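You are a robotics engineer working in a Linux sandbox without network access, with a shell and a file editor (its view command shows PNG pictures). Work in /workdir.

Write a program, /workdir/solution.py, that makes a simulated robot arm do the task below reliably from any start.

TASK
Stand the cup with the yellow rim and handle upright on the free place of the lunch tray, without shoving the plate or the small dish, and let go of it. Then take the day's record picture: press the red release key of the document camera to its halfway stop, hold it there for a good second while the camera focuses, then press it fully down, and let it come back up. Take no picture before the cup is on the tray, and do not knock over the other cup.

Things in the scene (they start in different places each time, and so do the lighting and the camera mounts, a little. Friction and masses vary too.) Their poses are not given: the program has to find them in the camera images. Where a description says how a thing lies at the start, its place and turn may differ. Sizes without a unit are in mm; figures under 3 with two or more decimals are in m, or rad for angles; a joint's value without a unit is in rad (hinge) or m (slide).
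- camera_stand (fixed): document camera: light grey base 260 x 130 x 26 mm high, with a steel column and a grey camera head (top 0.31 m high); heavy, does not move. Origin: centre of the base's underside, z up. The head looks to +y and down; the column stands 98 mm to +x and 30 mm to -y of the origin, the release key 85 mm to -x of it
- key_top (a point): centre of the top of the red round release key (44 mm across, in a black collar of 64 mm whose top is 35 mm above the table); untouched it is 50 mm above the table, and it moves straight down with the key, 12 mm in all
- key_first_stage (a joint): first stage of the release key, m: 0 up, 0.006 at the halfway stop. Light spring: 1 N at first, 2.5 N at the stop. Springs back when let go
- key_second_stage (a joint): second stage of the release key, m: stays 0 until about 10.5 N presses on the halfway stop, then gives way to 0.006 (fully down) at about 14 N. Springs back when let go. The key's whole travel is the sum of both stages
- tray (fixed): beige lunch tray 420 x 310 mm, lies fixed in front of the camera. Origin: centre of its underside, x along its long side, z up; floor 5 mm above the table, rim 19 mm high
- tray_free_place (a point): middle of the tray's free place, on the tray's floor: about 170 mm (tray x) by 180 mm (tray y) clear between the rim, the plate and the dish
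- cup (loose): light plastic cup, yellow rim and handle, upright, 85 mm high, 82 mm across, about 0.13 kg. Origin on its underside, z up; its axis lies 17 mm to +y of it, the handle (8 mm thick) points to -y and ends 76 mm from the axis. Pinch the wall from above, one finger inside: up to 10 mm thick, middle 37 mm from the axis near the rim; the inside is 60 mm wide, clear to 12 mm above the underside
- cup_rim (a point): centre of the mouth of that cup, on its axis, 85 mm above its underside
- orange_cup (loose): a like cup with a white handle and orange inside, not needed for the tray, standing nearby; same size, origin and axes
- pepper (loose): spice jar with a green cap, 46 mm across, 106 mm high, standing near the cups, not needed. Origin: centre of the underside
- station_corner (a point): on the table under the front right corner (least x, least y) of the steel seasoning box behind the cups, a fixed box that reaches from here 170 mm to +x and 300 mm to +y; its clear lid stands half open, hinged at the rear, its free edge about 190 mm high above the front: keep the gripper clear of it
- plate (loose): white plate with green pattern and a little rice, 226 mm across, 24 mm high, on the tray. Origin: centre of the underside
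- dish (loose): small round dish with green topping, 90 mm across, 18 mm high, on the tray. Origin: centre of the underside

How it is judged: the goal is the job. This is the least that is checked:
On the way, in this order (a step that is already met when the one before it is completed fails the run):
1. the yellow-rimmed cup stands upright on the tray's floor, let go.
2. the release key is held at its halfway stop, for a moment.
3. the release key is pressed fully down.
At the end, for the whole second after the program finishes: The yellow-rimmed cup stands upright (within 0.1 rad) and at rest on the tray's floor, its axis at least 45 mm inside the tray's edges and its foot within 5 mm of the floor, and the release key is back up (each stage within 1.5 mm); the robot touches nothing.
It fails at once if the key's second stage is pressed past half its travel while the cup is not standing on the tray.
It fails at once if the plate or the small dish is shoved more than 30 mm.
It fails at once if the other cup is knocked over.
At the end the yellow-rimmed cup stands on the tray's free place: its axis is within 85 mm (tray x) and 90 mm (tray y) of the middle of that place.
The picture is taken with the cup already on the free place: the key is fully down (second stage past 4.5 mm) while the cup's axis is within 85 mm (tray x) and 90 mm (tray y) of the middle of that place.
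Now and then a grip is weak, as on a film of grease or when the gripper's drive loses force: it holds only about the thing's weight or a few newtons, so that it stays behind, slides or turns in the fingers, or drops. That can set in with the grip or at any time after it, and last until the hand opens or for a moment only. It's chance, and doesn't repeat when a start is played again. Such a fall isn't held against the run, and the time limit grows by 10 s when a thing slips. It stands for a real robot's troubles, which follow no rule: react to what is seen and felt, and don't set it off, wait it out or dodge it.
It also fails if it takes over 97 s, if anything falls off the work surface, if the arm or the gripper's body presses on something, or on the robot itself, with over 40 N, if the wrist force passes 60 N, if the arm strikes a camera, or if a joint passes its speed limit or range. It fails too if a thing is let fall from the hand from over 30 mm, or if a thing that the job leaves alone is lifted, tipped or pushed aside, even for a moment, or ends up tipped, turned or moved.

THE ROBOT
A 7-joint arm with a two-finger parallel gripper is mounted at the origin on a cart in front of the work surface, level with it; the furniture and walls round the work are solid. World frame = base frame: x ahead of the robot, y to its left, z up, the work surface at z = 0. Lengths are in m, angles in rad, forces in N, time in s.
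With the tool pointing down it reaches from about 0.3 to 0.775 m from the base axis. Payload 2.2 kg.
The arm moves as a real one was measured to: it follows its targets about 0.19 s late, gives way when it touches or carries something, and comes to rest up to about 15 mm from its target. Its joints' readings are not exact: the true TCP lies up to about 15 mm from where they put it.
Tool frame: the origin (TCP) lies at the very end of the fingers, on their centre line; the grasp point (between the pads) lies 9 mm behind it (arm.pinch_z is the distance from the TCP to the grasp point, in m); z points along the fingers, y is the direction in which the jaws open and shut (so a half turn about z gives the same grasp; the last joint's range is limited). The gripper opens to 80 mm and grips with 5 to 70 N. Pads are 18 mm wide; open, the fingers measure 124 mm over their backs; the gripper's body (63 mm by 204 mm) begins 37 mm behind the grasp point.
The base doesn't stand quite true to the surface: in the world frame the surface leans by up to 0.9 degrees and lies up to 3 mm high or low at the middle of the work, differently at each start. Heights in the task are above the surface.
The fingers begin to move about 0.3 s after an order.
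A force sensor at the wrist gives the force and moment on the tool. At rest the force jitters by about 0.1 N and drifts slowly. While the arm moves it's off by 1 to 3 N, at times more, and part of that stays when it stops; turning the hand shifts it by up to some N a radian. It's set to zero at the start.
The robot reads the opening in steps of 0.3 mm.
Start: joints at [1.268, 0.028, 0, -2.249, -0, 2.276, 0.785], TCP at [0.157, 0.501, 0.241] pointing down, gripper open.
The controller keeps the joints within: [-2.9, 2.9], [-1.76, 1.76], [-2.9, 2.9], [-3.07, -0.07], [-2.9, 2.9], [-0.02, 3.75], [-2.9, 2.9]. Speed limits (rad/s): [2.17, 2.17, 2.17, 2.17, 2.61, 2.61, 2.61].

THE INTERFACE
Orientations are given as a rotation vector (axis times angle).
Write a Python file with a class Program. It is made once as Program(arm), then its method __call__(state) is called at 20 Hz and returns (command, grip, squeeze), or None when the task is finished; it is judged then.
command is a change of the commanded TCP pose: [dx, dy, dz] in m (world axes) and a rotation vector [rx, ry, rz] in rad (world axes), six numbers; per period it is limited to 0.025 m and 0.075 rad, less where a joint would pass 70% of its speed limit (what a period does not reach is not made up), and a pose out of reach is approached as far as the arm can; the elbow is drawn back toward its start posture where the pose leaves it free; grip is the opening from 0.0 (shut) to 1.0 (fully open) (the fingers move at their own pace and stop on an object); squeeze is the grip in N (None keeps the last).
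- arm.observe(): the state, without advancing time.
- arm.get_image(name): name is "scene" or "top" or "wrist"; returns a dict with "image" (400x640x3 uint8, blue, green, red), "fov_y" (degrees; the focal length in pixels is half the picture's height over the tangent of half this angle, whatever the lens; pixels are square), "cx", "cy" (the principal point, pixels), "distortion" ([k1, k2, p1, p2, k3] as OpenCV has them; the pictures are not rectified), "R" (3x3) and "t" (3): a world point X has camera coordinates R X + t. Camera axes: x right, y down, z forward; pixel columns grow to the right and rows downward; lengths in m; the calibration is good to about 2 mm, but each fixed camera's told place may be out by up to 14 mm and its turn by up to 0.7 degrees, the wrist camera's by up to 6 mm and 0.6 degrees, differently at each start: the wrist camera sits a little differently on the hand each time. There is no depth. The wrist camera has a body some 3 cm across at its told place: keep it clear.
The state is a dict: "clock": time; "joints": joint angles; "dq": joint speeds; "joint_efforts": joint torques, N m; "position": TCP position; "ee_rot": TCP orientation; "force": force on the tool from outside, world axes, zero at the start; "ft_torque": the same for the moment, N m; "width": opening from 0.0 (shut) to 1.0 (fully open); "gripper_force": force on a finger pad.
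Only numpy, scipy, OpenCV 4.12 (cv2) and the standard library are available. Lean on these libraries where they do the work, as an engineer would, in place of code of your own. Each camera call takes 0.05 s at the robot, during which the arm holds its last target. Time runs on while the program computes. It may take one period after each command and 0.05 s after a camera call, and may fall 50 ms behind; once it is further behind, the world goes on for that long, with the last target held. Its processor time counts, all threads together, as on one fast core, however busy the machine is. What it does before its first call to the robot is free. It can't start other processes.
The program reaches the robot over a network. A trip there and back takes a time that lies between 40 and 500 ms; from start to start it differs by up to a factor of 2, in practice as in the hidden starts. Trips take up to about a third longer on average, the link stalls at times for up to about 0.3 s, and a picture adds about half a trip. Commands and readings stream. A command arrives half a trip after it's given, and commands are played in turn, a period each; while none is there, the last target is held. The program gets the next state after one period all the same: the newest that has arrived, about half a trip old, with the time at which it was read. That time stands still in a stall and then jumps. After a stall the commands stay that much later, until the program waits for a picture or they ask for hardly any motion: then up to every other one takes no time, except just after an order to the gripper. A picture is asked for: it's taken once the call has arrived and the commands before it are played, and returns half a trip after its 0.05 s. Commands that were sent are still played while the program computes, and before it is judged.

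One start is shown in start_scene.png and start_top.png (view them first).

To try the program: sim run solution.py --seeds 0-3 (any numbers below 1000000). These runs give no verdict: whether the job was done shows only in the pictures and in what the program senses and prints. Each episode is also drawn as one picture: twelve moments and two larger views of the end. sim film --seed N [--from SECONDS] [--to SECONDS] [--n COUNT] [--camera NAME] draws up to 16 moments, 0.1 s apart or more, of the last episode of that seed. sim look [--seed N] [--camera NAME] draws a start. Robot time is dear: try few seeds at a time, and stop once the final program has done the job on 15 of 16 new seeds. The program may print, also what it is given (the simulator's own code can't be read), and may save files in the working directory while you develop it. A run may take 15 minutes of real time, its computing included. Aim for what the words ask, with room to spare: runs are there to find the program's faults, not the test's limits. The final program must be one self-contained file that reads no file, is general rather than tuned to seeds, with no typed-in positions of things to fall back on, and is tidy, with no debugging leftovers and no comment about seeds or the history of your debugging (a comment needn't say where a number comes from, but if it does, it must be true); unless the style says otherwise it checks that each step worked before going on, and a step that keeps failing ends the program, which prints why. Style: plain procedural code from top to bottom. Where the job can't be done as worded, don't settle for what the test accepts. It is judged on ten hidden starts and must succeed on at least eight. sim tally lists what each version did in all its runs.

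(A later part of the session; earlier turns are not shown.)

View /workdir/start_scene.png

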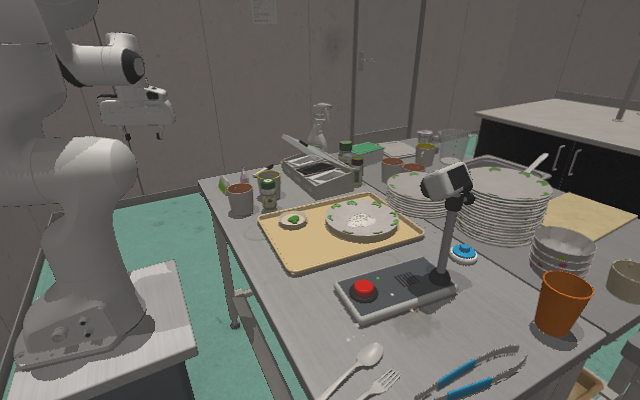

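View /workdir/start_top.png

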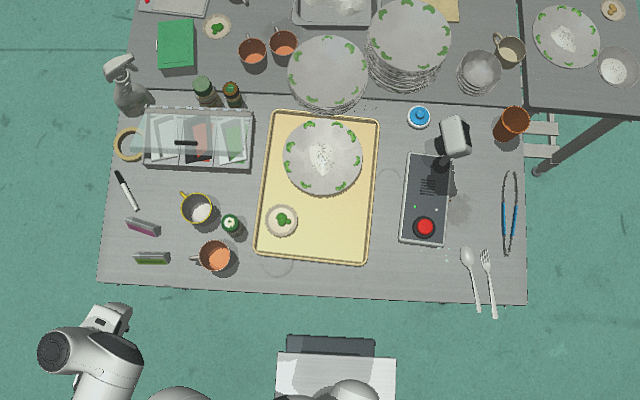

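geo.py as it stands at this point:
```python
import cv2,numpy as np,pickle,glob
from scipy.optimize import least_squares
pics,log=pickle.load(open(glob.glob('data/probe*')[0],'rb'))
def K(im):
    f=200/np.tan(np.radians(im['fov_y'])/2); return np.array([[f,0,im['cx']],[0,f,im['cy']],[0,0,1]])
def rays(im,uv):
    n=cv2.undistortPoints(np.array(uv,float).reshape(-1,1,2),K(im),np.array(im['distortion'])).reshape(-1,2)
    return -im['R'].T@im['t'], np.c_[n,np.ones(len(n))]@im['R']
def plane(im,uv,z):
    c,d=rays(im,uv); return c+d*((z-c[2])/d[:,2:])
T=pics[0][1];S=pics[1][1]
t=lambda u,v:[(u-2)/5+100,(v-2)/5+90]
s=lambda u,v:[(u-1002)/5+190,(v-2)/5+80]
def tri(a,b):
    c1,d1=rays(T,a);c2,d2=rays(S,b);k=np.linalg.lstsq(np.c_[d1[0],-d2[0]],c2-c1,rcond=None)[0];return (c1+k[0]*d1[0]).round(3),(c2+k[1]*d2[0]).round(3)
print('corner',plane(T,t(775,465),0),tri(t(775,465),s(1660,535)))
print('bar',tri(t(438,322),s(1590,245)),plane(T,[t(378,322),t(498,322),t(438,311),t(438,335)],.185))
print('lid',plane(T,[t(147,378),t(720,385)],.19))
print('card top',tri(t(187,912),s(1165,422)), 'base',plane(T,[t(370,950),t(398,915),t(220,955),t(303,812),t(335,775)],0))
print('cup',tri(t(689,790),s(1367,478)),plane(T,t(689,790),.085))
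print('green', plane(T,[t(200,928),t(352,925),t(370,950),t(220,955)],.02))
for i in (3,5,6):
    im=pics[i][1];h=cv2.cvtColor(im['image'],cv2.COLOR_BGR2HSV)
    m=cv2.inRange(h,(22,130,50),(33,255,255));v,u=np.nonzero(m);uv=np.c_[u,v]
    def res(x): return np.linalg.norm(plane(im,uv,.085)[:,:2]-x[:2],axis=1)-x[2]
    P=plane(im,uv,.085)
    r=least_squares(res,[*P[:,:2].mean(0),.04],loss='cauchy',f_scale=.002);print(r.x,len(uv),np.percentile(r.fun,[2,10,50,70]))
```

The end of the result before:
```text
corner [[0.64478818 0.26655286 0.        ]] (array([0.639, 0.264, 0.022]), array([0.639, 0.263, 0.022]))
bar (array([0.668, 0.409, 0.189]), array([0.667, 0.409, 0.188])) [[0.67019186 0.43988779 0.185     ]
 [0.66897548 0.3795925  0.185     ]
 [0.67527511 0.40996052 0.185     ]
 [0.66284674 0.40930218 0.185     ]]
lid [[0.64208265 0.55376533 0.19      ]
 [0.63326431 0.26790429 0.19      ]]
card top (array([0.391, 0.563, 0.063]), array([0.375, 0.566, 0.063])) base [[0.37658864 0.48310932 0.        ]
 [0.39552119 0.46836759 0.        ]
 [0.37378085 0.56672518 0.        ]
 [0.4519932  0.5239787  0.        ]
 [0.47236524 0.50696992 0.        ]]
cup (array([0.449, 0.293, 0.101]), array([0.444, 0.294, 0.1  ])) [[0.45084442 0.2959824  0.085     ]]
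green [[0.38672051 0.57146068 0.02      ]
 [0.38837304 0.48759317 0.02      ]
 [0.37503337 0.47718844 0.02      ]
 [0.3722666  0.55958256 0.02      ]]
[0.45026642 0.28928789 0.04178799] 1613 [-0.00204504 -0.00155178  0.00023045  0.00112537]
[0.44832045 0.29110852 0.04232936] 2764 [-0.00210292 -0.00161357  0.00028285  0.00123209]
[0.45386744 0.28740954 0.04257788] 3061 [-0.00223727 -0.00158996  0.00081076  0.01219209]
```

```bash
cd /workdir; cat > solution.py <<'E'
"""Stand the yellow-rimmed cup on the tray's free place, then work the camera's release key.

The top camera gives the layout, the wrist camera the exact place of the cup and the key, and
the wrist force every contact. job() at the end of the file lists the steps in order.

A hand pose is six numbers: TCP position, tilt about world x and y, and yaw (unwrapped).
A cup pose is six numbers: centre of the mouth and a rotation vector (z up, handle along x).
A post is an upright cylinder (x, y, radius, height); the height is the top of an obstacle
or the bottom of a moving part.
"""
from collections import deque
from types import SimpleNamespace

import cv2
import numpy as np
from scipy.optimize import least_squares
from scipy.spatial import cKDTree
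from scipy.spatial.transform import Rotation

PERIOD = 0.05
UP = np.array([0, 0, 1.0, 0, 0, 0])

# Sizes of things, m
CUP_HEIGHT, CUP_RADIUS, WALL_RADIUS, RIM_RADIUS, HANDLE_REACH = 0.085, 0.041, 0.037, 0.040, 0.076
PEPPER_HEIGHT, PEPPER_RADIUS = 0.106, 0.023
TRAY_SIZE, TRAY_FLOOR, TRAY_RIM, TRAY_RIM_WIDTH = (0.420, 0.310), 0.005, 0.019, 0.012
PLATE_RADIUS, PLATE_TOP, DISH_RADIUS, DISH_TOP = 0.113, 0.029, 0.045, 0.023
KEY_HEIGHT, KEY_RADIUS, KEY_STAGE = 0.050, 0.022, 0.006
LID_HEIGHT, BOX_WIDTH, BAR_BEHIND_FRONT = 0.19, 0.30, 0.032
CARD_HEIGHT = 0.065

# Handling
TRAVEL_HEIGHT = 0.25        # fingertips well above the lid of the seasoning box
CARRY_LIFT = 0.045          # the cup's foot clears everything on the tray
GRASP_DEPTH = 0.024
GRASP_OPENING = 0.5
EMPTY_WIDTH = 0.02
SQUEEZE = 40.0
HALF_PRESS, FULL_PRESS = 6.0, 20.0
ATTEMPTS = 4

# Plan view: rows run along x, columns along y
CELL = 0.0025
PLAN_ORIGIN = np.array([0.1, -0.7])
PLAN_SHAPE = (360, 620)
PLAN_XY = PLAN_ORIGIN + CELL * np.indices(PLAN_SHAPE).transpose(1, 2, 0)
IN_REACH = np.abs(np.linalg.norm(PLAN_XY, axis=2) - 0.55) < 0.27

# OpenCV HSV ranges: lowest hue, highest hue, least saturation, least value
YELLOW = (22, 33, 130, 50)
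ORANGE = (5, 21, 85, 40)
GREEN = (45, 82, 110, 25)
RED = (172, 5, 130, 50)
PINK = (145, 171, 70, 40)
LIME = (35, 50, 120, 40)
FLOOR_TEAL = (65, 100, 35, 30)


class Failure(Exception):
    """The job cannot go on."""


class Mishap(Exception):
    """A step did not work and may be tried again."""


# ---------------------------------------------------------------- pictures

def intrinsics(picture):
    focal = picture["image"].shape[0] / 2 / np.tan(np.radians(picture["fov_y"]) / 2)
    matrix = np.array([[focal, 0, picture["cx"]], [0, focal, picture["cy"]], [0, 0, 1]])
    return matrix, np.array(picture["distortion"], float)


def eye(picture):
    return -picture["R"].T @ picture["t"]


def rays(picture, pixels):
    """Unit world directions through pixels."""
    flat = cv2.undistortPoints(np.asarray(pixels, float).reshape(-1, 1, 2), *intrinsics(picture))
    return unit(np.c_[flat[:, 0], np.ones(len(flat))] @ picture["R"])


def unit(vectors):
    return vectors / np.linalg.norm(vectors, axis=-1, keepdims=True)


def colour_mask(picture, colour):
    low, high, least_saturation, least_value = colour
    hue, saturation, value = cv2.split(cv2.cvtColor(picture["image"], cv2.COLOR_BGR2HSV))
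    in_hue = (hue.astype(int) - low) % 180 <= (high - low) % 180
    return (in_hue & (saturation >= least_saturation) & (value >= least_value)).astype(np.uint8)


def plan_view(picture, layer, height):
    """Resample a layer of the picture on the level plane at the given height."""
    R, t = picture["R"], picture["t"]
    to_camera = np.c_[R[:, 1] * CELL, R[:, 0] * CELL, R @ np.r_[PLAN_ORIGIN, height] + t]
    maps = cv2.initUndistortRectifyMap(*intrinsics(picture), np.linalg.inv(to_camera), np.eye(3),
                                       PLAN_SHAPE[::-1], cv2.CV_32FC1)
    return cv2.remap(layer.astype(np.float32), *maps, cv2.INTER_LINEAR)


def cells(points):
    """Index into a plan view for world points."""
    index = np.rint((points - PLAN_ORIGIN) / CELL).astype(int)
    index = np.clip(index, 0, np.subtract(PLAN_SHAPE, 1))
    return index[..., 0], index[..., 1]


def distance_from(point):
    return np.linalg.norm(PLAN_XY - point, axis=2)


def ring_mean(view, inner, outer):
    reach = int(outer / CELL) + 1
    radius = CELL * np.hypot(*np.mgrid[-reach:reach + 1, -reach:reach + 1])
    ring = ((radius >= inner) & (radius <= outer)).astype(np.float32)
    return cv2.filter2D(view, -1, ring / ring.sum())


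def best_place(score, allowed, least, name):
    score = np.where(allowed, score, -np.inf)
    index = np.unravel_index(np.argmax(score), PLAN_SHAPE)
    if score[index] < least:
        raise Failure(f"the top camera does not show {name}")
    return PLAN_XY[index]


# ---------------------------------------------------------------- layout, from the top camera

def find_yellow_cup(picture):
    view = plan_view(picture, colour_mask(picture, YELLOW), CUP_HEIGHT)
    return best_place(ring_mean(view, 0.037, 0.043), IN_REACH, 0.08, "the yellow-rimmed cup")


def find_tray(picture):
    """The tray's outline as a plan mask, and the centres of the plate and the dish."""
    blue, green, red = cv2.split(cv2.blur(picture["image"], (3, 3)).astype(np.float32) + 1)
    warmth = (np.minimum(red, green) - blue) / np.maximum(red, green)
    warmth[cv2.dilate(colour_mask(picture, YELLOW), np.ones((3, 3))) > 0] = 0
    view = plan_view(picture, warmth, TRAY_RIM)
    view -= np.median(view[IN_REACH])
    for threshold in (0.08, 0.05, 0.12, 0.03, 0.18):
        warm = cv2.morphologyEx((view > threshold).astype(np.uint8), cv2.MORPH_OPEN, np.ones((3, 3)))
        outlines, _ = cv2.findContours(warm, cv2.RETR_EXTERNAL, cv2.CHAIN_APPROX_SIMPLE)
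        box = cv2.minAreaRect(max(outlines, key=cv2.contourArea))
        if np.allclose(CELL * np.sort(box[1])[::-1], TRAY_SIZE, atol=0.02):
            break
    else:
        raise Failure("the top camera does not show the tray")
    tray = cv2.fillConvexPoly(np.zeros(PLAN_SHAPE, np.uint8), np.rint(cv2.boxPoints(box)).astype(int), 1)
    inset = CELL * cv2.distanceTransform(tray, cv2.DIST_L2, cv2.DIST_MASK_PRECISE)

    greens = colour_mask(picture, GREEN)
    pattern = ring_mean(plan_view(picture, greens, PLATE_TOP), 0.085, 0.108)
    bare = ring_mean(view, 0, PLATE_RADIUS)
    plate = best_place(pattern - bare, inset > PLATE_RADIUS - 0.01, -0.2, "the plate")
    topping = ring_mean(plan_view(picture, greens, DISH_TOP), 0, 0.02)
    beside_plate = (inset > DISH_RADIUS) & (distance_from(plate) > PLATE_RADIUS + 0.03)
    dish = best_place(topping, beside_plate, 0.15, "the dish")
    return inset, plate, dish


def find_box(picture, things):
    """Posts along the front and the sides of the seasoning box, found by its lid's black bar."""
    grey = cv2.cvtColor(picture["image"], cv2.COLOR_BGR2GRAY)
    view = cv2.blur(plan_view(picture, np.log(grey + 10.0), LID_HEIGHT), (20, 3))
    score = np.minimum(np.roll(view, 5, 0), np.roll(view, -5, 0)) - view
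    behind = (PLAN_XY[..., 0] > things[:, 0].max() + 0.04) & (distance_from(things.mean(0)) < 0.42)
    bar = best_place(score, behind, 0.5, "the seasoning box")
    along = np.linspace(-1, 1, 15) * (BOX_WIDTH / 2 - 0.01)
    front = [(0.02 - BAR_BEHIND_FRONT, y) for y in along]
    sides = [(x, y) for x in (0.02, 0.05, 0.08, 0.11) for y in along[[0, -1]]]
    return [(*(bar + offset), 0.02, LID_HEIGHT + 0.01) for offset in front + sides]


def find_cards(picture, things):
    """Posts covering the coloured menu cards that stand near the cups."""
    view = plan_view(picture, colour_mask(picture, PINK) | colour_mask(picture, LIME), 0.02)
    solid = cv2.morphologyEx((view > 0.5).astype(np.uint8), cv2.MORPH_OPEN, np.ones((3, 3)))
    points = PLAN_XY[(solid > 0) & (distance_from(things.mean(0)) < 0.4)]
    squares, members = np.unique(np.floor(points / 0.025), axis=0, return_inverse=True)
    centres = [points[members.ravel() == i].mean(0) for i in range(len(squares))]
    return [(x + 0.01, y, 0.022, CARD_HEIGHT) for x, y in centres]


def find_layout(picture):
    """Everything the job needs, in the top camera's own (slightly shifted) world frame."""
    cup = find_yellow_cup(picture)
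    inset, plate, dish = find_tray(picture)
    off_tray = IN_REACH & (inset == 0)

    view = plan_view(picture, colour_mask(picture, RED), KEY_HEIGHT)
    key = best_place(ring_mean(view, 0, KEY_RADIUS), off_tray, 0.6, "the release key")
    view = plan_view(picture, colour_mask(picture, ORANGE), CUP_HEIGHT)
    score = ring_mean(view, 0, 0.039) - ring_mean(view, 0.043, 0.055)
    orange = best_place(score, off_tray & (distance_from(cup) < 0.45), 0.4, "the orange cup")
    view = plan_view(picture, colour_mask(picture, GREEN), PEPPER_HEIGHT)
    pepper = best_place(ring_mean(view, 0.015, PEPPER_RADIUS), off_tray & (distance_from(cup) < 0.45),
                        0.3, "the pepper")

    things = np.array([cup, orange, pepper])
    obstacles = [(*orange, HANDLE_REACH, CUP_HEIGHT), (*pepper, PEPPER_RADIUS + 0.002, PEPPER_HEIGHT)]
    obstacles += find_box(picture, things)
    obstacles += [post for post in find_cards(picture, things) if inset[cells(np.array(post[:2]))] == 0]

    crockery = np.minimum(distance_from(plate) - PLATE_RADIUS, distance_from(dish) - DISH_RADIUS)
    floor = plan_view(picture, colour_mask(picture, FLOOR_TEAL), 0) > 0.5
    floor = cv2.morphologyEx(floor.astype(np.uint8), cv2.MORPH_OPEN, np.ones((9, 9)))
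    edge = CELL * cv2.distanceTransform(1 - floor, cv2.DIST_L2, cv2.DIST_MASK_PRECISE)
    return SimpleNamespace(cup=cup, key=key, obstacles=np.array(obstacles),
                           room=np.minimum(inset - TRAY_RIM_WIDTH, crockery),
                           footing=np.minimum(crockery, edge - 0.04))


# ---------------------------------------------------------------- cup and key, from the wrist camera

_around = np.linspace(0, 2 * np.pi, 360, endpoint=False)
_along = np.linspace(0, np.pi, 40)
RIM_CURVE = RIM_RADIUS * np.c_[np.cos(_around), np.sin(_around), 0 * _around] - (0, 0, 0.001)
HANDLE_CURVE = np.c_[0.038 + 0.034 * np.sin(_along) ** 0.7, 0 * _along, 0.026 * np.cos(_along) - 0.038]


def cup_axes(cup):
    """Columns: handle direction, sideways, axis."""
    return Rotation.from_rotvec(cup[3:]).as_matrix()


def cup_tilt(cup):
    return np.arccos(np.clip(cup_axes(cup)[2, 2], -1, 1))


def cup_foot(cup):
    return cup[:3] - CUP_HEIGHT * cup_axes(cup)[:, 2]


def yellow_rays(picture, near):
    """The camera's place and a sample of its rays to yellow pixels around a point."""
    mask = cv2.morphologyEx(colour_mask(picture, YELLOW), cv2.MORPH_OPEN, np.ones((2, 2)))
    mask = np.roll(mask, (0, 0), (0, 1)) & colour_mask(picture, YELLOW)
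    pixels = np.argwhere(mask)[:, ::-1]
    if len(pixels) < 60:
        raise Mishap("the wrist camera does not show the cup")
    found = rays(picture, pixels[np.random.default_rng(0).permutation(len(pixels))[:400]])
    found = found[np.linalg.norm(np.cross(found, near - eye(picture)), axis=1) < 0.16]
    if len(found) < 50:
        raise Mishap("the wrist camera does not show the cup")
    return eye(picture), found


def cup_misfit(cup, views):
    """How far each yellow ray passes from the cup's rim or handle."""
    axes, misses = cup_axes(cup), []
    for origin, found in views:
        rim, handle = (curve @ axes.T + cup[:3] - origin for curve in (RIM_CURVE, HANDLE_CURVE))
        miss = []
        for curve in (rim, handle):
            angle, nearest = cKDTree(unit(curve)).query(found)
            miss.append(angle * np.linalg.norm(curve[nearest], axis=1))
        misses.append(np.minimum(miss[0], np.hypot(np.maximum(miss[1] - 0.004, 0), 0.001)))
    return np.concatenate(misses)


def fit_cup(guess, views, free=6):
    """Refine the first `free` numbers of a cup pose; also give the share of rays explained."""
    def misfit(values):
        return cup_misfit(np.r_[values, guess[free:]], views)

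    values = guess[:free]
    for scale in (0.01, 0.002):
        values = least_squares(misfit, values, loss="cauchy", f_scale=scale, max_nfev=12, ftol=1e-4,
                               x_scale=([0.04] * 3 + [1] * 3)[:free]).x
    return np.r_[values, guess[free:]], np.mean(misfit(values) < 0.003)


def search_cup(views):
    """The cup's pose from two views, whichever way it stands or lies."""
    across = [np.eye(3) - np.outer(*[unit(found.mean(0))] * 2) for _, found in views]
    middle = np.linalg.solve(sum(across), sum(a @ origin for a, (origin, _) in zip(across, views)))
    few = [(origin, found[:80]) for origin, found in views]
    turns = np.linspace(0, 2 * np.pi, 12, endpoint=False)
    for tilt, headings, tries in ((0, [0], 2), (0.45, turns[::2], 3), (np.pi / 2, turns, 5)):
        guesses = []
        for heading in headings:
            for turn in turns:
                rotation = Rotation.from_euler("ZYZ", (heading, tilt, turn))
                guesses.append(np.r_[middle - rotation.apply((0.015, 0, -0.008)), rotation.as_rotvec()])
        guesses.sort(key=lambda guess: cup_misfit(guess, few).mean())
        rough, _ = max((fit_cup(guess, few) for guess in guesses[:tries]), key=lambda fit: fit[1])
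        cup, explained = fit_cup(rough, views)
        if explained > 0.85:
            return cup
    raise Mishap("the yellow in the wrist pictures does not fit the cup")


def measure_key(picture, near):
    """Centre of the key's top, from its red outline seen from straight above."""
    outlines, _ = cv2.findContours(colour_mask(picture, RED), cv2.RETR_EXTERNAL, cv2.CHAIN_APPROX_NONE)
    outline = max(outlines, key=cv2.contourArea, default=())
    if len(outline) < 80:
        raise Mishap("the wrist camera does not show the release key")
    found, origin = rays(picture, outline), eye(picture)

    def misfit(centre):
        points = origin + found * (centre[2] - origin[2]) / found[:, 2:]
        return np.linalg.norm(points - centre, axis=1) - KEY_RADIUS

    fit = least_squares(misfit, near, loss="soft_l1", f_scale=0.001)
    if np.abs(fit.fun).mean() > 0.002 or np.linalg.norm(fit.x - near) > 0.05:
        raise Mishap("the red patch in the wrist picture does not fit the release key")
    return fit.x


# ---------------------------------------------------------------- planning

def hand_rotation(pose):
    pose = np.asarray(pose)
    tilt = Rotation.from_rotvec(pose[..., 3:] * (1, 1, 0))
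    return tilt * Rotation.from_rotvec(pose[..., 3:] * (0, 0, 1)) * Rotation.from_rotvec((np.pi, 0, 0))


# The hand in its own frame: x, y, radius, and z of the part's lowest face
HAND_POSTS = np.array([(0, side * 0.030, 0.015, 0) for side in (-1, 1)]
                      + [(x, y, 0.02, -0.046) for x in (-0.013, 0.013) for y in np.linspace(-0.085, 0.085, 7)]
                      + [(0.068, -0.025, 0.025, -0.075), (0, 0, 0.052, -0.1), (0.045, 0, 0.04, -0.1)])


def hand_posts(pose):
    points = pose[:3] + hand_rotation(pose).apply(HAND_POSTS[:, [0, 1, 3]])
    return np.c_[points[:, :2], HAND_POSTS[:, 2], points[:, 2]]


def cup_posts(cup):
    handle = cup_axes(cup)[:2, 0]
    foot = cup_foot(cup)[2]
    return np.array([(*cup[:2], CUP_RADIUS, foot),
                     (*(cup[:2] + 0.052 * handle), 0.008, foot + 0.012),
                     (*(cup[:2] + (HANDLE_REACH - 0.008) * handle), 0.008, foot + 0.015)])


def side_gaps(parts, obstacles):
    apart = np.linalg.norm(parts[:, None, :2] - obstacles[:, :2], axis=2)
    return apart - parts[:, None, 2] - obstacles[:, 2]


def choose_grasp(cup, obstacles, yaw_now, destination):
    """The hand pose on the cup's wall that keeps the hand clearest of everything around."""
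    axes = cup_axes(cup)
    lean = np.cross((0, 0, 1), axes[:, 2])
    lean *= cup_tilt(cup) / max(np.linalg.norm(lean), 1e-9) if cup_tilt(cup) > 0.06 else 0
    # The last joint reads about bearing + 45 degrees - yaw, and must stay in range at both ends.
    bearings = np.arctan2((cup[1], destination[1]), (cup[0], destination[0])) + np.pi / 4
    best_score, best = -np.inf, None
    for yaw in np.arange(bearings.max() - 2.55, bearings.min() + 2.55, 0.08):
        pose = np.r_[0, 0, 0, lean[:2], yaw]
        _, jaw, fingers = hand_rotation(pose).as_matrix().T
        for outward in (jaw, -jaw):
            if outward @ axes[:, 0] > np.cos(0.9):
                continue
            pose[:3] = cup[:3] + WALL_RADIUS * outward + GRASP_DEPTH * fingers
            parts = hand_posts(pose)
            gap = np.maximum(side_gaps(parts, obstacles), parts[:, None, 3] - obstacles[:, 3] - 0.002)
            score = (min(gap.min(), 0.02) + 0.3 * min(side_gaps(parts[:2], obstacles).min(), 0.04)
                     - 0.002 * abs(yaw - yaw_now) - 0.002 * (outward @ jaw) - 0.001 * (outward @ axes[:, 0]))
            if score > best_score:
                best_score, best, clearance = score, pose.copy(), gap.min()
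    if clearance < 0.003:
        raise Failure("there is no room for the hand around the cup")
    return best


def choose_spot(room, handle):
    """Where the cup's axis has the most room on the tray, its handle included."""
    tip = room[cells(PLAN_XY + HANDLE_REACH * handle)]
    return PLAN_XY[np.unravel_index(np.argmax(np.minimum(room - CUP_RADIUS, tip + 0.005)), PLAN_SHAPE)]


def plan_carry(parts, obstacles, footing, start, goal):
    """Shifts (x, y, lift) that take the held cup from start to goal.

    The way is the cheapest of many smooth curves. It goes round obstacles where there is room
    and over them where not, and keeps the cup low and over clear ground, in case it slips.
    """
    step = 0.01
    low, high = np.minimum(goal - start, 0) - 0.16, np.maximum(goal - start, 0) + 0.16
    grid = np.stack(np.meshgrid(*map(np.arange, low, high, (step, step)), indexing="ij"), axis=2)
    lift = np.full(grid.shape[:2], CARRY_LIFT)
    crowding = np.zeros(grid.shape[:2])
    margins = np.clip(side_gaps(parts, obstacles) - 0.008, 0.004, 0.025)
    for i, j in np.ndindex(margins.shape):
        over = obstacles[j, 3] + 0.025 - parts[i, 3]
        if over > CARRY_LIFT:
            gap = np.linalg.norm(grid + parts[i, :2] - obstacles[j, :2], axis=2) - parts[i, 2] - obstacles[j, 2]
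            lift = np.maximum(lift, over * (gap < margins[i, j]))
            crowding = np.maximum(crowding, np.clip(1 - gap / 0.04, 0, 1))
    unsafe = np.clip(1 - footing[cells(start + grid)] / CUP_RADIUS, 0, 2)

    u = np.linspace(0, 1, 80)[:, None]
    first, second = np.random.default_rng(0).uniform(low, high, (2, 3000, 1, 2))
    curves = 3 * u * (1 - u) ** 2 * first + 3 * u ** 2 * (1 - u) * second + u ** 3 * (goal - start)
    index = tuple(np.minimum(np.rint((curves - low) / step).astype(int), np.subtract(lift.shape, 1)).T)
    lifts = np.maximum.accumulate(lift[index].T[:, ::-1], axis=1)[:, ::-1]
    lengths = np.linalg.norm(np.gradient(curves, axis=1), axis=2)
    costs = lengths * (1 + 2 * crowding[index].T + 2 * unsafe[index].T + 60 * (lifts - CARRY_LIFT))
    best = np.argmin(costs.sum(1) + 3 * lifts[:, 0])
    way = np.c_[curves[best], lifts[best]]
    for i in range(1, len(way)):
        way[i, 2] = max(way[i, 2], way[i - 1, 2] - lengths[best, i])
    return way


# ---------------------------------------------------------------- motion

def send(bot, pose, trim=(1, 1, 1, 1, 1, 1)):
    """One period. Friction makes the arm miss its target, so a slow integrator trims the chosen
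    axes; it compares with the nearest recent pose, as the readings come late."""
    bot.pose = np.array(pose)
    bot.recent.append(bot.pose)
    recent = np.array(bot.recent)
    turn = hand_rotation(recent) * Rotation.from_rotvec(bot.state["ee_rot"]).inv()
    errors = np.c_[recent[:, :3] - bot.state["position"], turn.as_rotvec()]
    error = errors[np.argmin(np.linalg.norm(errors * (1, 1, 1, 0.2, 0.2, 0.2), axis=1))]
    limit = np.repeat((0.02, 0.06), 3)
    bot.trim = np.clip(bot.trim + 0.9 * PERIOD * error * trim, -limit, limit)

    position = bot.pose[:3] + bot.trim[:3]
    rotation = Rotation.from_rotvec(bot.trim[3:]) * hand_rotation(bot.pose)
    command = np.r_[position - bot.sent_position, (rotation * bot.sent_rotation.inv()).as_rotvec()]
    bot.sent_position, bot.sent_rotation = position, rotation
    yield command, bot.grip, SQUEEZE
    bot.forces.append(bot.state["force"])


def force(bot, periods=3):
    return np.mean(list(bot.forces)[-periods:], axis=0)


def hold(bot, seconds, trim=1):
    for _ in range(round(seconds / PERIOD)):
        yield from send(bot, bot.pose, trim)


def move(bot, poses, speed=0.25, check=None):
    """Go through the poses with a smooth start and stop; check() runs every period."""
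    way = np.vstack([bot.pose, poses])
    strides = np.diff(way, axis=0)
    times = np.maximum(np.linalg.norm(strides[:, :3], axis=1) / speed, np.linalg.norm(strides[:, 3:], axis=1) / 1.1)
    times = np.r_[0, np.cumsum(times + 1e-9)]
    count = int((times[-1] + 0.4) / PERIOD)
    pace = np.minimum(np.minimum(np.arange(1, count + 1), np.arange(count, 0, -1)), 8)
    for time in times[-1] * np.cumsum(pace) / pace.sum():
        yield from send(bot, [np.interp(time, times, column) for column in way.T])
        if check:
            check()


def rise(bot, height):
    yield from move(bot, bot.pose + UP * max(height - bot.pose[2], 0))


def look(bot, camera="wrist"):
    yield from hold(bot, 0.35)
    picture = bot.arm.get_image(camera)
    picture["R"], picture["t"] = np.array(picture["R"]), np.array(picture["t"])
    bot.state = bot.arm.observe()
    return picture


def set_grip(bot, opening):
    """Order the fingers and wait until they have moved and come to rest."""
    bot.grip = opening
    before = bot.state["width"]
    widths = deque(maxlen=4)
    for _ in range(round(2.5 / PERIOD)):
        yield from hold(bot, PERIOD, trim=0)
        widths.append((bot.state["clock"], bot.state["width"]))
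        elapsed, change = np.ptp(widths, axis=0)
        moved = abs(bot.state["width"] - before) > 0.05 or abs(before - opening) < 0.05
        if moved and elapsed > 0.1 and change < 0.005:
            return


def push_down(bot, zero, target, lowest, top_speed):
    """Lower the hand, more slowly as the force rises, until it presses with about the target
    force. False if it comes to the lowest height first."""
    while force(bot)[2] - zero < target:
        if bot.pose[2] < lowest:
            return False
        pressing = force(bot)[2] - zero
        speed = np.clip(0.003 * (target - pressing), 0.003, top_speed)
        free = pressing < 1.0
        yield from send(bot, bot.pose - UP * speed * PERIOD, (free, free, 0, free, free, free))
    return True


# ---------------------------------------------------------------- steps

def locate_cup(bot, near):
    """The cup's pose from two wrist pictures taken side by side above it."""
    above = np.r_[near, TRAVEL_HEIGHT, 0, 0, bot.pose[5]]
    sideways = 0.09 * hand_rotation(above).as_matrix()[:, 1]
    sideways *= np.sign(sideways[1] - sideways[0])      # away from the document camera
    stops = sorted([above, above + np.r_[sideways, 0, 0, 0]], key=lambda pose: np.linalg.norm(pose - bot.pose))
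    yield from rise(bot, TRAVEL_HEIGHT - 0.02)
    views = []
    for pose in stops:
        yield from move(bot, pose)
        views.append(yellow_rays((yield from look(bot)), np.r_[near, CUP_HEIGHT]))
    return search_cup(views)


def grasp_cup(bot, cup, grasp):
    """Pinch the cup's wall. Returns the cup's pose as last seen from close by."""
    back = np.r_[-hand_rotation(grasp).as_matrix()[:, 2], 0, 0, 0]
    hover = grasp + (GRASP_DEPTH + 0.04) * back
    bot.grip = GRASP_OPENING
    yield from move(bot, np.r_[hover[:2], TRAVEL_HEIGHT - 0.02, hover[3:]])
    yield from move(bot, hover, speed=0.15)
    yield from hold(bot, 0.3)
    seen, explained = fit_cup(cup, [yellow_rays((yield from look(bot)), cup[:3])], free=3)
    if explained < 0.75 or np.linalg.norm(seen[:3] - cup[:3]) > 0.025:
        raise Mishap("the cup is not where it was seen")
    grasp = grasp + seen - cup
    zero = force(bot)

    def check_free():
        if np.linalg.norm(force(bot) - zero) > 7:
            raise Mishap("the hand met something on its way to the cup")

    yield from move(bot, grasp + (GRASP_DEPTH + 0.02) * back, speed=0.06, check=check_free)
    yield from move(bot, grasp, speed=0.05, check=check_free)
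    yield from hold(bot, 0.6)
    check_free()
    yield from set_grip(bot, 0.0)
    if not EMPTY_WIDTH < bot.state["width"] < 0.25:
        raise Mishap("the fingers did not close on the cup's wall")
    return seen


def look_at_held_cup(bot, in_hand):
    """The held cup's pose, given where it is expected in the hand's frame."""
    picture = yield from look(bot)
    hand = Rotation.from_rotvec(bot.state["ee_rot"])
    expected = np.r_[bot.state["position"] + hand.apply(in_hand[:3]),
                     (hand * Rotation.from_rotvec(in_hand[3:])).as_rotvec()]
    cup, explained = fit_cup(expected, [yellow_rays(picture, expected[:3])])
    if explained < 0.7 or bot.state["width"] < EMPTY_WIDTH:
        raise Mishap("the cup is no longer in the hand")
    return cup, expected


def set_down(bot, drop):
    """Lower the held cup by about `drop` until it is felt to stand, and let go."""
    landing = bot.pose[2] - drop
    yield from move(bot, bot.pose - UP * max(drop - 0.018, 0), speed=0.1)
    yield from hold(bot, 0.3)
    yield from push_down(bot, force(bot, 6)[2], 3.5, landing - 0.025, 0.02)
    yield from set_grip(bot, GRASP_OPENING)


def move_cup(bot, cup, layout, shift):
    """One try at taking the cup to the free place. Returns where it was let go."""
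    obstacles = layout.obstacles + np.r_[shift[:2], 0, shift[2]]
    spot = choose_spot(layout.room, unit(cup_axes(cup)[:2, 0]))
    grasp = choose_grasp(cup, obstacles, bot.pose[5], spot)
    start = cup[:2] - shift[:2]
    way = plan_carry(np.vstack([cup_posts(cup), hand_posts(grasp)]), obstacles, layout.footing, start, spot)

    cup = yield from grasp_cup(bot, cup, grasp)
    grasp = bot.pose
    to_hand = Rotation.from_rotvec(bot.state["ee_rot"]).inv()
    in_hand = np.r_[to_hand.apply(cup[:3] - bot.state["position"]),
                    (to_hand * Rotation.from_rotvec(cup[3:])).as_rotvec()]

    def check_held():
        if bot.state["width"] < EMPTY_WIDTH:
            raise Mishap("the cup slipped out of the fingers")

    yield from move(bot, grasp + UP * 0.025, speed=0.08, check=check_held)
    held, expected = yield from look_at_held_cup(bot, in_hand)
    print("held", (held - expected).round(4), cup_tilt(held))
    poses = grasp + np.c_[way, np.zeros((len(way), 3))]
    yield from move(bot, poses[0], speed=0.12, check=check_held)
    yield from move(bot, poses, speed=0.15, check=check_held)
    held, expected = yield from look_at_held_cup(bot, in_hand)
    print("held", (held - expected).round(4), cup_tilt(held))
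    yield from set_down(bot, cup_foot(held)[2] - shift[2] - TRAY_FLOOR)
    return spot + shift[:2]


def stands_on_free_place(cup, layout, shift):
    room = layout.room[cells(cup_foot(cup)[:2] - shift[:2])]
    on_floor = abs(cup_foot(cup)[2] - shift[2] - TRAY_FLOOR) < 0.015
    return cup_tilt(cup) < 0.07 and on_floor and room > CUP_RADIUS + 0.012


def press_key(bot, near):
    """Half press, hold, full press, release."""
    pose = np.r_[near[:2], TRAVEL_HEIGHT - 0.05, 0, 0, np.clip(bot.pose[5], 0, np.pi / 2)]
    pose[:2] -= hand_rotation(pose).apply((0.068, -0.025, 0))[:2]     # the camera goes above the key
    bot.grip = 0.0
    yield from move(bot, [pose, pose - UP * 0.07])
    key = measure_key((yield from look(bot)), near)
    print("key", key, near)
    yield from move(bot, np.r_[key + (0, 0, 0.045), pose[3:]], speed=0.12)
    yield from move(bot, np.r_[key + (0, 0, 0.015), pose[3:]], speed=0.05)
    yield from hold(bot, 0.6)
    zero = force(bot, 6)[2]

    if not (yield from push_down(bot, zero, HALF_PRESS - 1, key[2] - 0.04, 0.012)):
        raise Mishap("the key's halfway stop was not felt")
    yield from hold(bot, 2.0, trim=0)
    halfway = bot.state["position"][2]
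    if not (yield from push_down(bot, zero, FULL_PRESS, key[2] - 0.08, 0.012)):
        raise Mishap("the key's bottom was not felt")
    yield from hold(bot, 0.6, trim=0)
    print("travel", halfway - bot.state["position"][2], halfway - key[2])
    yield from move(bot, np.r_[key + (0, 0, 0.06), pose[3:]], speed=0.08)
    yield from hold(bot, 0.6)


def job(bot):
    layout = find_layout((yield from look(bot, "top")))
    cup = yield from locate_cup(bot, layout.cup)
    # From the top camera's frame to the frame in which the arm and its camera work
    shift = cup[:3] - np.r_[layout.cup, CUP_HEIGHT]
    print("cup", cup.round(4), "shift", shift.round(4), cup_tilt(cup))
    near = yield from move_cup(bot, cup, layout, shift)
    cup = yield from locate_cup(bot, near)
    print("cup", cup.round(4), near, cup_tilt(cup), stands_on_free_place(cup, layout, shift))
    yield from press_key(bot, np.r_[layout.key, KEY_HEIGHT] + shift)


class Program:
    def __init__(self, arm):
        state = arm.observe()
        rotation = Rotation.from_rotvec(state["ee_rot"])
        across = rotation.as_matrix()[:, 0]
        self.bot = SimpleNamespace(
            arm=arm, state=state, grip=1.0, trim=np.zeros(6),
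            pose=np.r_[state["position"], 0, 0, np.arctan2(across[1], across[0])],
            sent_position=np.array(state["position"]), sent_rotation=rotation,
            recent=deque(maxlen=18), forces=deque([state["force"]], maxlen=20))
        self.steps = job(self.bot)

    def __call__(self, state):
        self.bot.state = state
        try:
            return next(self.steps, None)
        except (Failure, Mishap) as failure:
            print(f"Stopped: {failure}.")
            return None
E
cat > t_layout.py <<'E'
import sys,time,pickle,glob,cv2,numpy as np
import solution as S
from scipy.spatial.transform import Rotation
pics,log=pickle.load(open(glob.glob('data/probe*')[0],'rb'))
T=dict(pics[0][1]); out=[]
def px(p): r,c=(np.array(p[:2])-S.PLAN_ORIGIN)/S.CELL; return int(round(c)),int(round(r))
for i in range(int(sys.argv[1]),int(sys.argv[2])):
    T['image']=cv2.imread(f'looks/top_{i}.png'); t0=time.process_time()
    try: L=S.find_layout(T)
    except S.Failure as e: print(i,e); continue
    t1=time.process_time()
    v=S.plan_view(T,T['image'],.06).astype(np.uint8)
    y=S.plan_view(T,S.colour_mask(T,S.YELLOW),.07); d=S.distance_from(L.cup); h=S.PLAN_XY[(y>.5)&(d>.05)&(d<.09)].mean(0)-L.cup
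    cup=np.r_[L.cup,.085,0,0,np.arctan2(h[1],h[0])]
    spot=S.choose_spot(L.room,S.unit(h)); g=S.choose_grasp(cup,L.obstacles,1.27,spot)
    parts=np.vstack([S.cup_posts(cup),S.hand_posts(g)])
    way=S.plan_carry(parts,L.obstacles,L.footing,L.cup,spot)
    hp=S.hand_posts(g); gap=np.maximum(S.side_gaps(hp,L.obstacles),hp[:,None,3]-L.obstacles[:,3]).min()
    print(i,'t',round(t1-t0,2),round(time.process_time()-t1,2),'room',L.room.max().round(3),'gap',gap.round(3),'yaw',g[5].round(2),'lift',way[0,2].round(3))
    for o in L.obstacles: cv2.circle(v,px(o),int(o[2]/S.CELL),(0,0,255))
    for o in parts: cv2.circle(v,px(o),int(o[2]/S.CELL),(255,0,0))
    for w in way: cv2.circle(v,px(w[:2]+L.cup),1,(0,120,0) if w[2]<.046 else (255,0,255))
    cv2.circle(v,px(spot),16,(0,0,0));cv2.line(v,px(spot),px(spot+.076*S.unit(h)),(0,0,0));cv2.circle(v,px(L.key),9,(255,255,0))
    cv2.drawContours(v,cv2.findContours((L.room>0).astype(np.uint8),cv2.RETR_LIST,1)[0],-1,(255,0,255))
    v=v[60:320,150:540][::-1,::-1].copy(); cv2.putText(v,str(i),(5,20),0,.7,(0,0,0),2); out.append(v)
while len(out)%5: out.append(out[0]*0)
cv2.imwrite('m.png',np.vstack([np.hstack(out[i:i+5]) for i in range(0,len(out),5)]))
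E
OMP_NUM_THREADS=1 python3 t_layout.py 0 30
```

View /workdir/m.png

```text
0 t 0.2 0.11 room 0.092 gap 0.022 yaw 2.1 lift 0.11
1 t 0.17 0.11 room 0.091 gap 0.022 yaw 1.25 lift 0.095
2 t 0.19 0.11 room 0.089 gap 0.022 yaw 1.23 lift 0.098
3 t 0.17 0.11 room 0.09 gap 0.022 yaw 3.18 lift 0.11
4 t 0.16 0.09 room 0.091 gap 0.024 yaw 1.46 lift 0.045
5 t 0.17 0.12 room 0.088 gap 0.021 yaw 1.99 lift 0.045
6 t 0.16 0.1 room 0.089 gap 0.022 yaw 2.6 lift 0.045
7 t 0.17 0.09 room 0.093 gap 0.022 yaw 2.21 lift 0.098
8 t 0.16 0.1 room 0.086 gap 0.022 yaw -0.51 lift 0.11
9 t 0.16 0.1 room 0.088 gap 0.022 yaw 0.54 lift 0.11
10 t 0.16 0.11 room 0.09 gap 0.021 yaw 1.49 lift 0.131
11 t 0.16 0.1 room 0.088 gap 0.031 yaw 1.31 lift 0.045
12 t 0.16 0.1 room 0.088 gap 0.028 yaw 1.25 lift 0.045
13 t 0.18 0.1 room 0.094 gap 0.022 yaw 1.29 lift 0.131
14 t 0.16 0.1 room 0.09 gap 0.095 yaw 1.3 lift 0.045
15 t 0.16 0.1 room 0.092 gap 0.043 yaw 1.22 lift 0.045
16 t 0.16 0.1 room 0.088 gap 0.019 yaw 0.27 lift 0.11
17 t 0.16 0.11 room 0.092 gap 0.021 yaw 0.89 lift 0.11
18 t 0.19 0.11 room 0.087 gap 0.017 yaw 3.24 lift 0.11
19 t 0.16 0.12 room 0.088 gap 0.022 yaw 0.56 lift 0.045
20 t 0.18 0.09 room 0.091 gap 0.021 yaw 0.89 lift 0.11
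21 t 0.17 0.1 room 0.09 gap 0.022 yaw 1.27 lift 0.095
22 t 0.18 0.1 room 0.086 gap 0.022 yaw 0.95 lift 0.119
23 t 0.16 0.13 room 0.09 gap 0.022 yaw 1.32 lift 0.045
24 t 0.18 0.1 room 0.093 gap 0.022 yaw 2.31 lift 0.045
25 t 0.16 0.11 room 0.088 gap 0.022 yaw 1.29 lift 0.045
26 t 0.17 0.09 room 0.088 gap 0.03 yaw 1.25 lift 0.045
27 t 0.16 0.09 room 0.09 gap 0.03 yaw 1.28 lift 0.045
28 t 0.16 0.1 room 0.09 gap 0.021 yaw 0.69 lift 0.131
29 t 0.17 0.09 room 0.089 gap 0.022 yaw 2.5 lift 0.095
```

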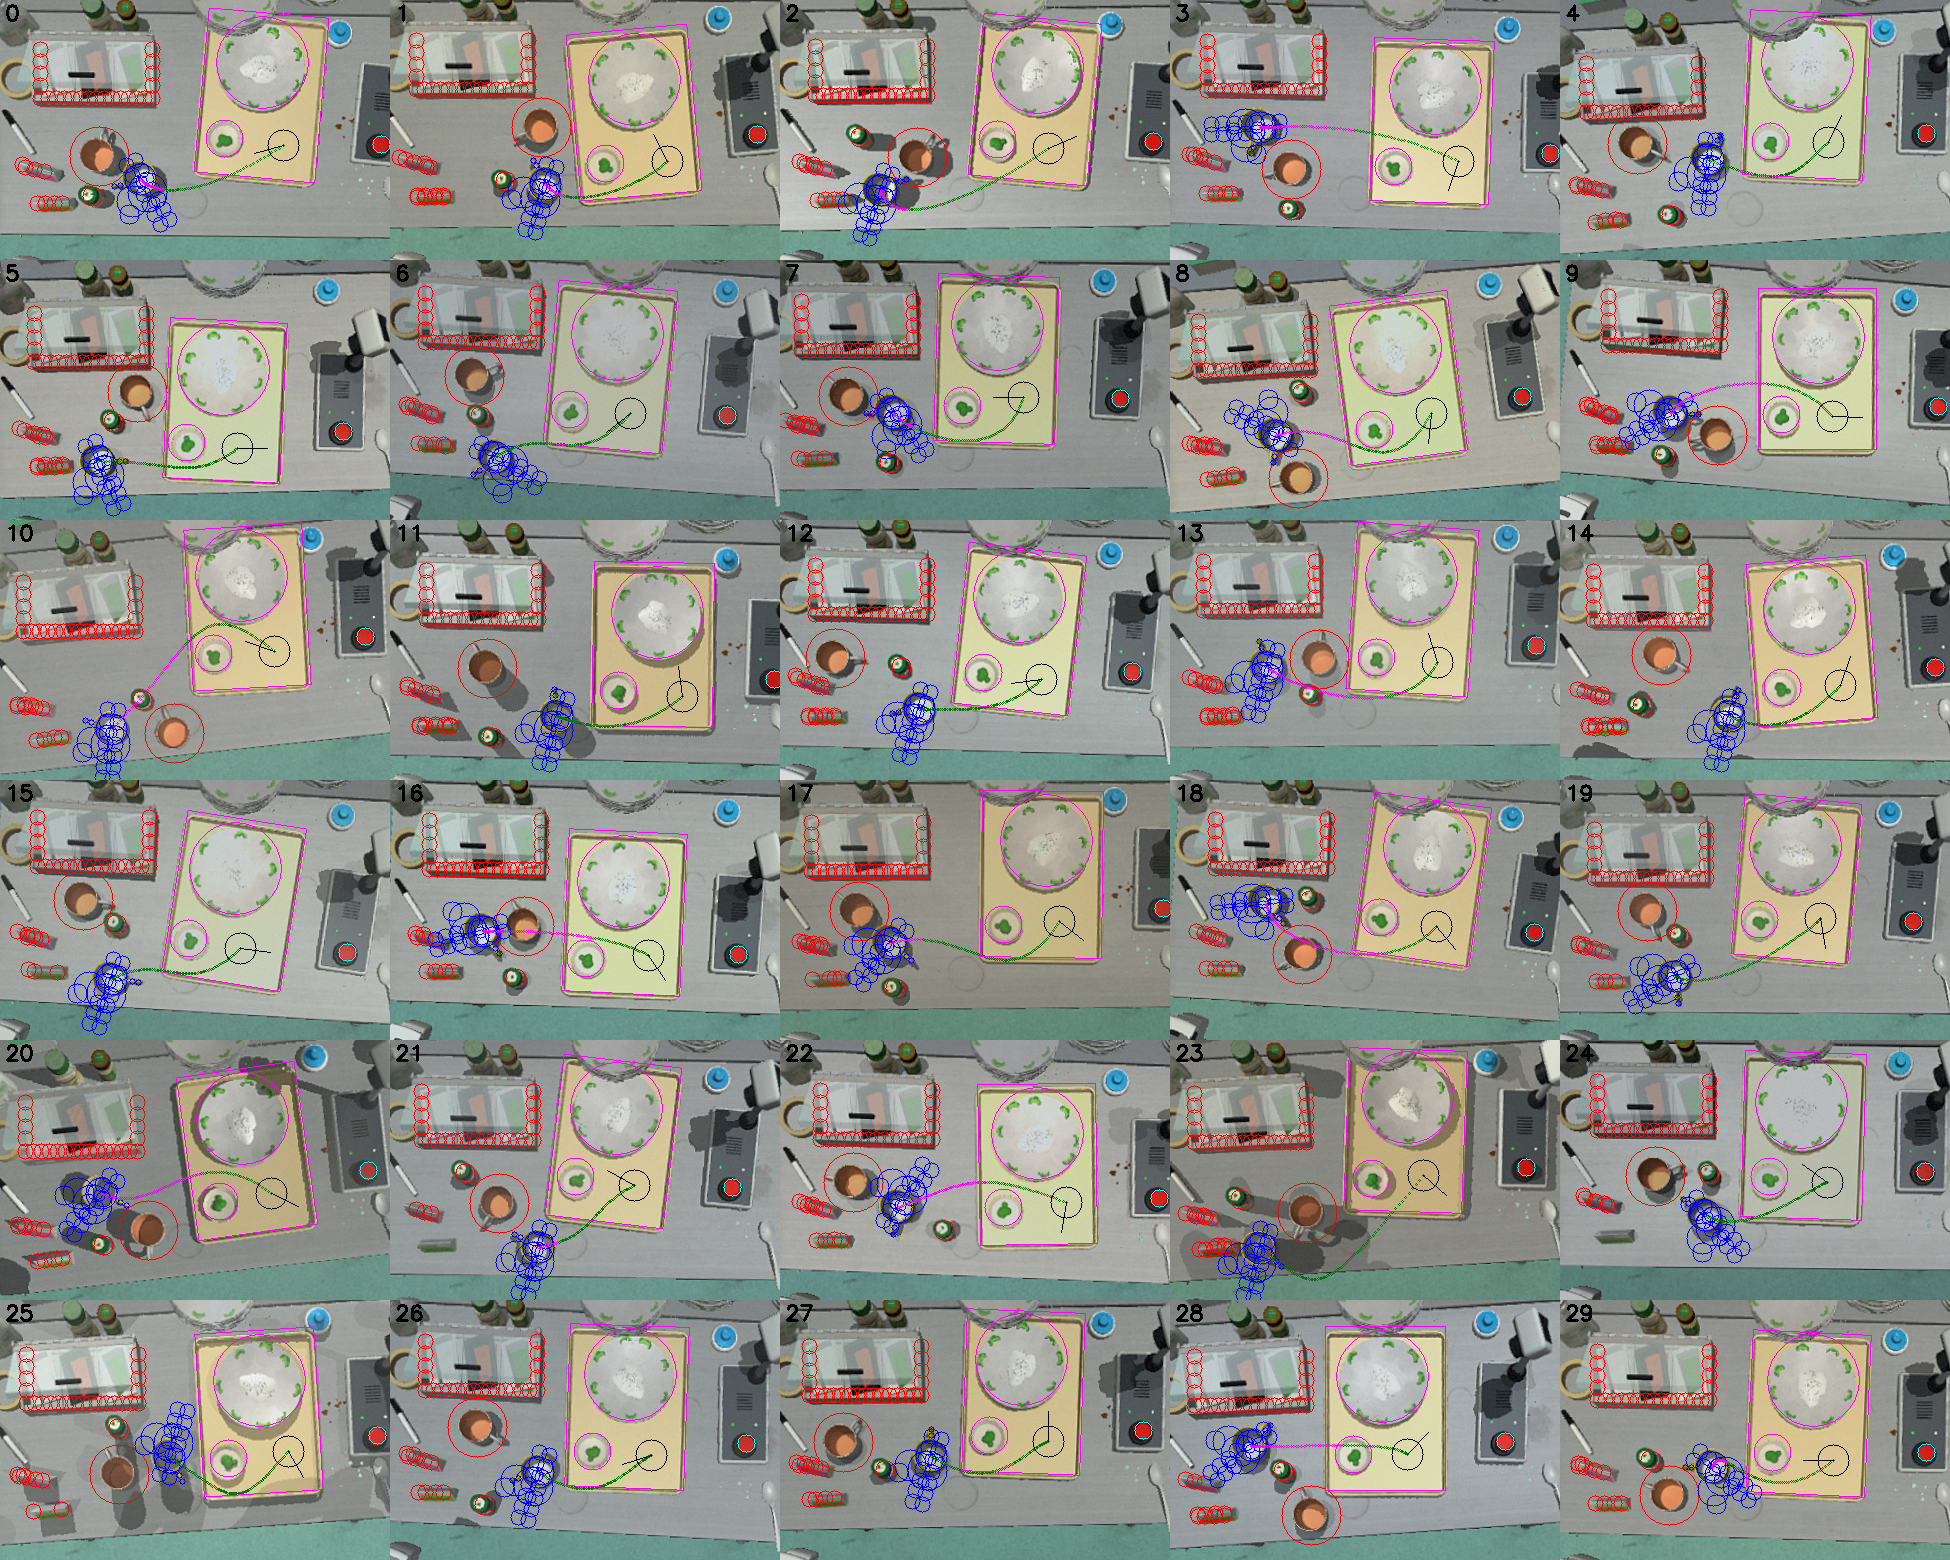

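```bash
cd /workdir; cat > wrap.txt <<'E'

import pickle as _pk, time as _tm
_Base = Program
class _Arm:
    def __init__(s, arm, pics): s.a=arm; s.pics=pics
    def observe(s): return s.a.observe()
    def get_image(s, n):
        p=s.a.get_image(n); s.pics.append((n,dict(p),s.a.observe())); return p
class Program(_Base):
    def __init__(s, arm):
        s.pics=[]; s.log=[]; super().__init__(_Arm(arm,s.pics)); s.name='data/run_%d.pkl'%(_tm.time()*1e4)
    def __call__(s, state):
        out=None
        try:
            out=super().__call__(state)
            g=s.steps; names=[]
            while g is not None and hasattr(g,'gi_code'): names.append(g.gi_code.co_name); g=g.gi_yieldfrom
            s.log.append((state,s.bot.pose.copy(),s.bot.trim.copy(),s.bot.grip,'/'.join(names[1:-1])))
            return out
        finally:
            if out is None: _pk.dump((s.pics,s.log),open(s.name,'wb')); print(s.name)
E
cat > go.sh <<'E'
cat solution.py wrap.txt > dev.py; sim run dev.py --seeds $1
E
cat > show.py <<'E'
import sys,pickle,numpy as np,cv2
from scipy.spatial.transform import Rotation as Rot
import solution as S
pics,log=pickle.load(open(sys.argv[1],'rb'))
np.set_printoptions(precision=1,suppress=True,linewidth=200,floatmode='fixed')
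a,b,k=map(float,sys.argv[2:5])
last=None
for i,(s,p,t,g,n) in enumerate(log):
    if a<=s['clock']<=b and (i%k==0 or n!=last):
        e=(S.hand_rotation(p)*Rot.from_rotvec(s['ee_rot']).inv()).as_rotvec()
        print('%.2f'%s['clock'],s['position']*1e3,'err',(p[:3]-s['position'])*1e3,(e*1e3).round().astype(int),'F',s['force'],'w %.1f g %.0f'%(s['width']*80,s['gripper_force']),n if n!=last else '')
    last=n
ims=[p[1]['image'].copy() for p in pics]
for im,p in zip(ims,pics): cv2.putText(im,'%.1f'%p[2]['clock'],(5,25),0,.8,(0,0,255),2)
while len(ims)%3: ims.append(ims[0]*0)
cv2.imwrite('m.png',np.vstack([np.hstack(ims[i:i+3]) for i in range(0,len(ims),3)]))
E
sed -i 's/LIME = (35, 50, 120, 40)/LIME = (35, 55, 85, 30)/; /np.roll(mask, (0, 0)/d; s/mask = cv2.morphologyEx(colour_mask(picture, YELLOW), cv2.MORPH_OPEN, np.ones((2, 2)))/mask = cv2.medianBlur(colour_mask(picture, YELLOW), 3)/' solution.py
python3 - <<'E'
import pickle,glob,time,numpy as np,solution as S
pics,log=pickle.load(open(glob.glob('data/probe*')[0],'rb'))
v=[S.yellow_rays(pics[i][1],np.array([.45,.29,.085])) for i in (3,6)]
t=time.process_time();c=S.search_cup(v);print(c,S.cup_tilt(c),np.percentile(S.cup_misfit(c,v),[50,80,90,99]),time.process_time()-t)
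E
sh go.sh 0
```

```text
[ 0.44941005  0.2908285   0.09632865 -0.01708412 -0.01930024  1.85656686] 0.022229561313525877 [0.001      0.00124756 0.00157069 0.00195637] 0.15846127600000015
seed 0: ran (46.73 s, 0.67 s of it while the program computed)
  peaks (forces smoothed over 0.04 s; joint_speed as a share of its limit): {'wrist_N': 24.41, 'joint_speed': 0.42}
  printed:
    cup [ 4.5090e-01  2.8800e-01  9.6400e-02 -3.5600e-02  7.0000e-04  1.8381e+00] shift [ 0.0009 -0.0095  0.0114] 0.030797873416892038
    held [ 7.500e-03  4.300e-03  1.000e-04  3.130e-02  8.760e-02 -1.049e-01] 0.07382065378911483
    held [ 0.0065  0.0026  0.0002  0.0279  0.084  -0.1053] 0.08427717754079979
    cup [ 0.5383 -0.0747  0.0967 -0.0688  0.0374  1.7628] [ 0.53589961 -0.06953812] 0.06854892431585094 True
    key [ 0.53421466 -0.31917763  0.05015268] [ 0.53839961 -0.31453812  0.06136384]
    travel 0.006747126883629273 -0.002338892814903362
    data/run_17992151530313.pkl
seed 0 drawn, picture: /workdir/pics/film_2_0.png
1 run
```

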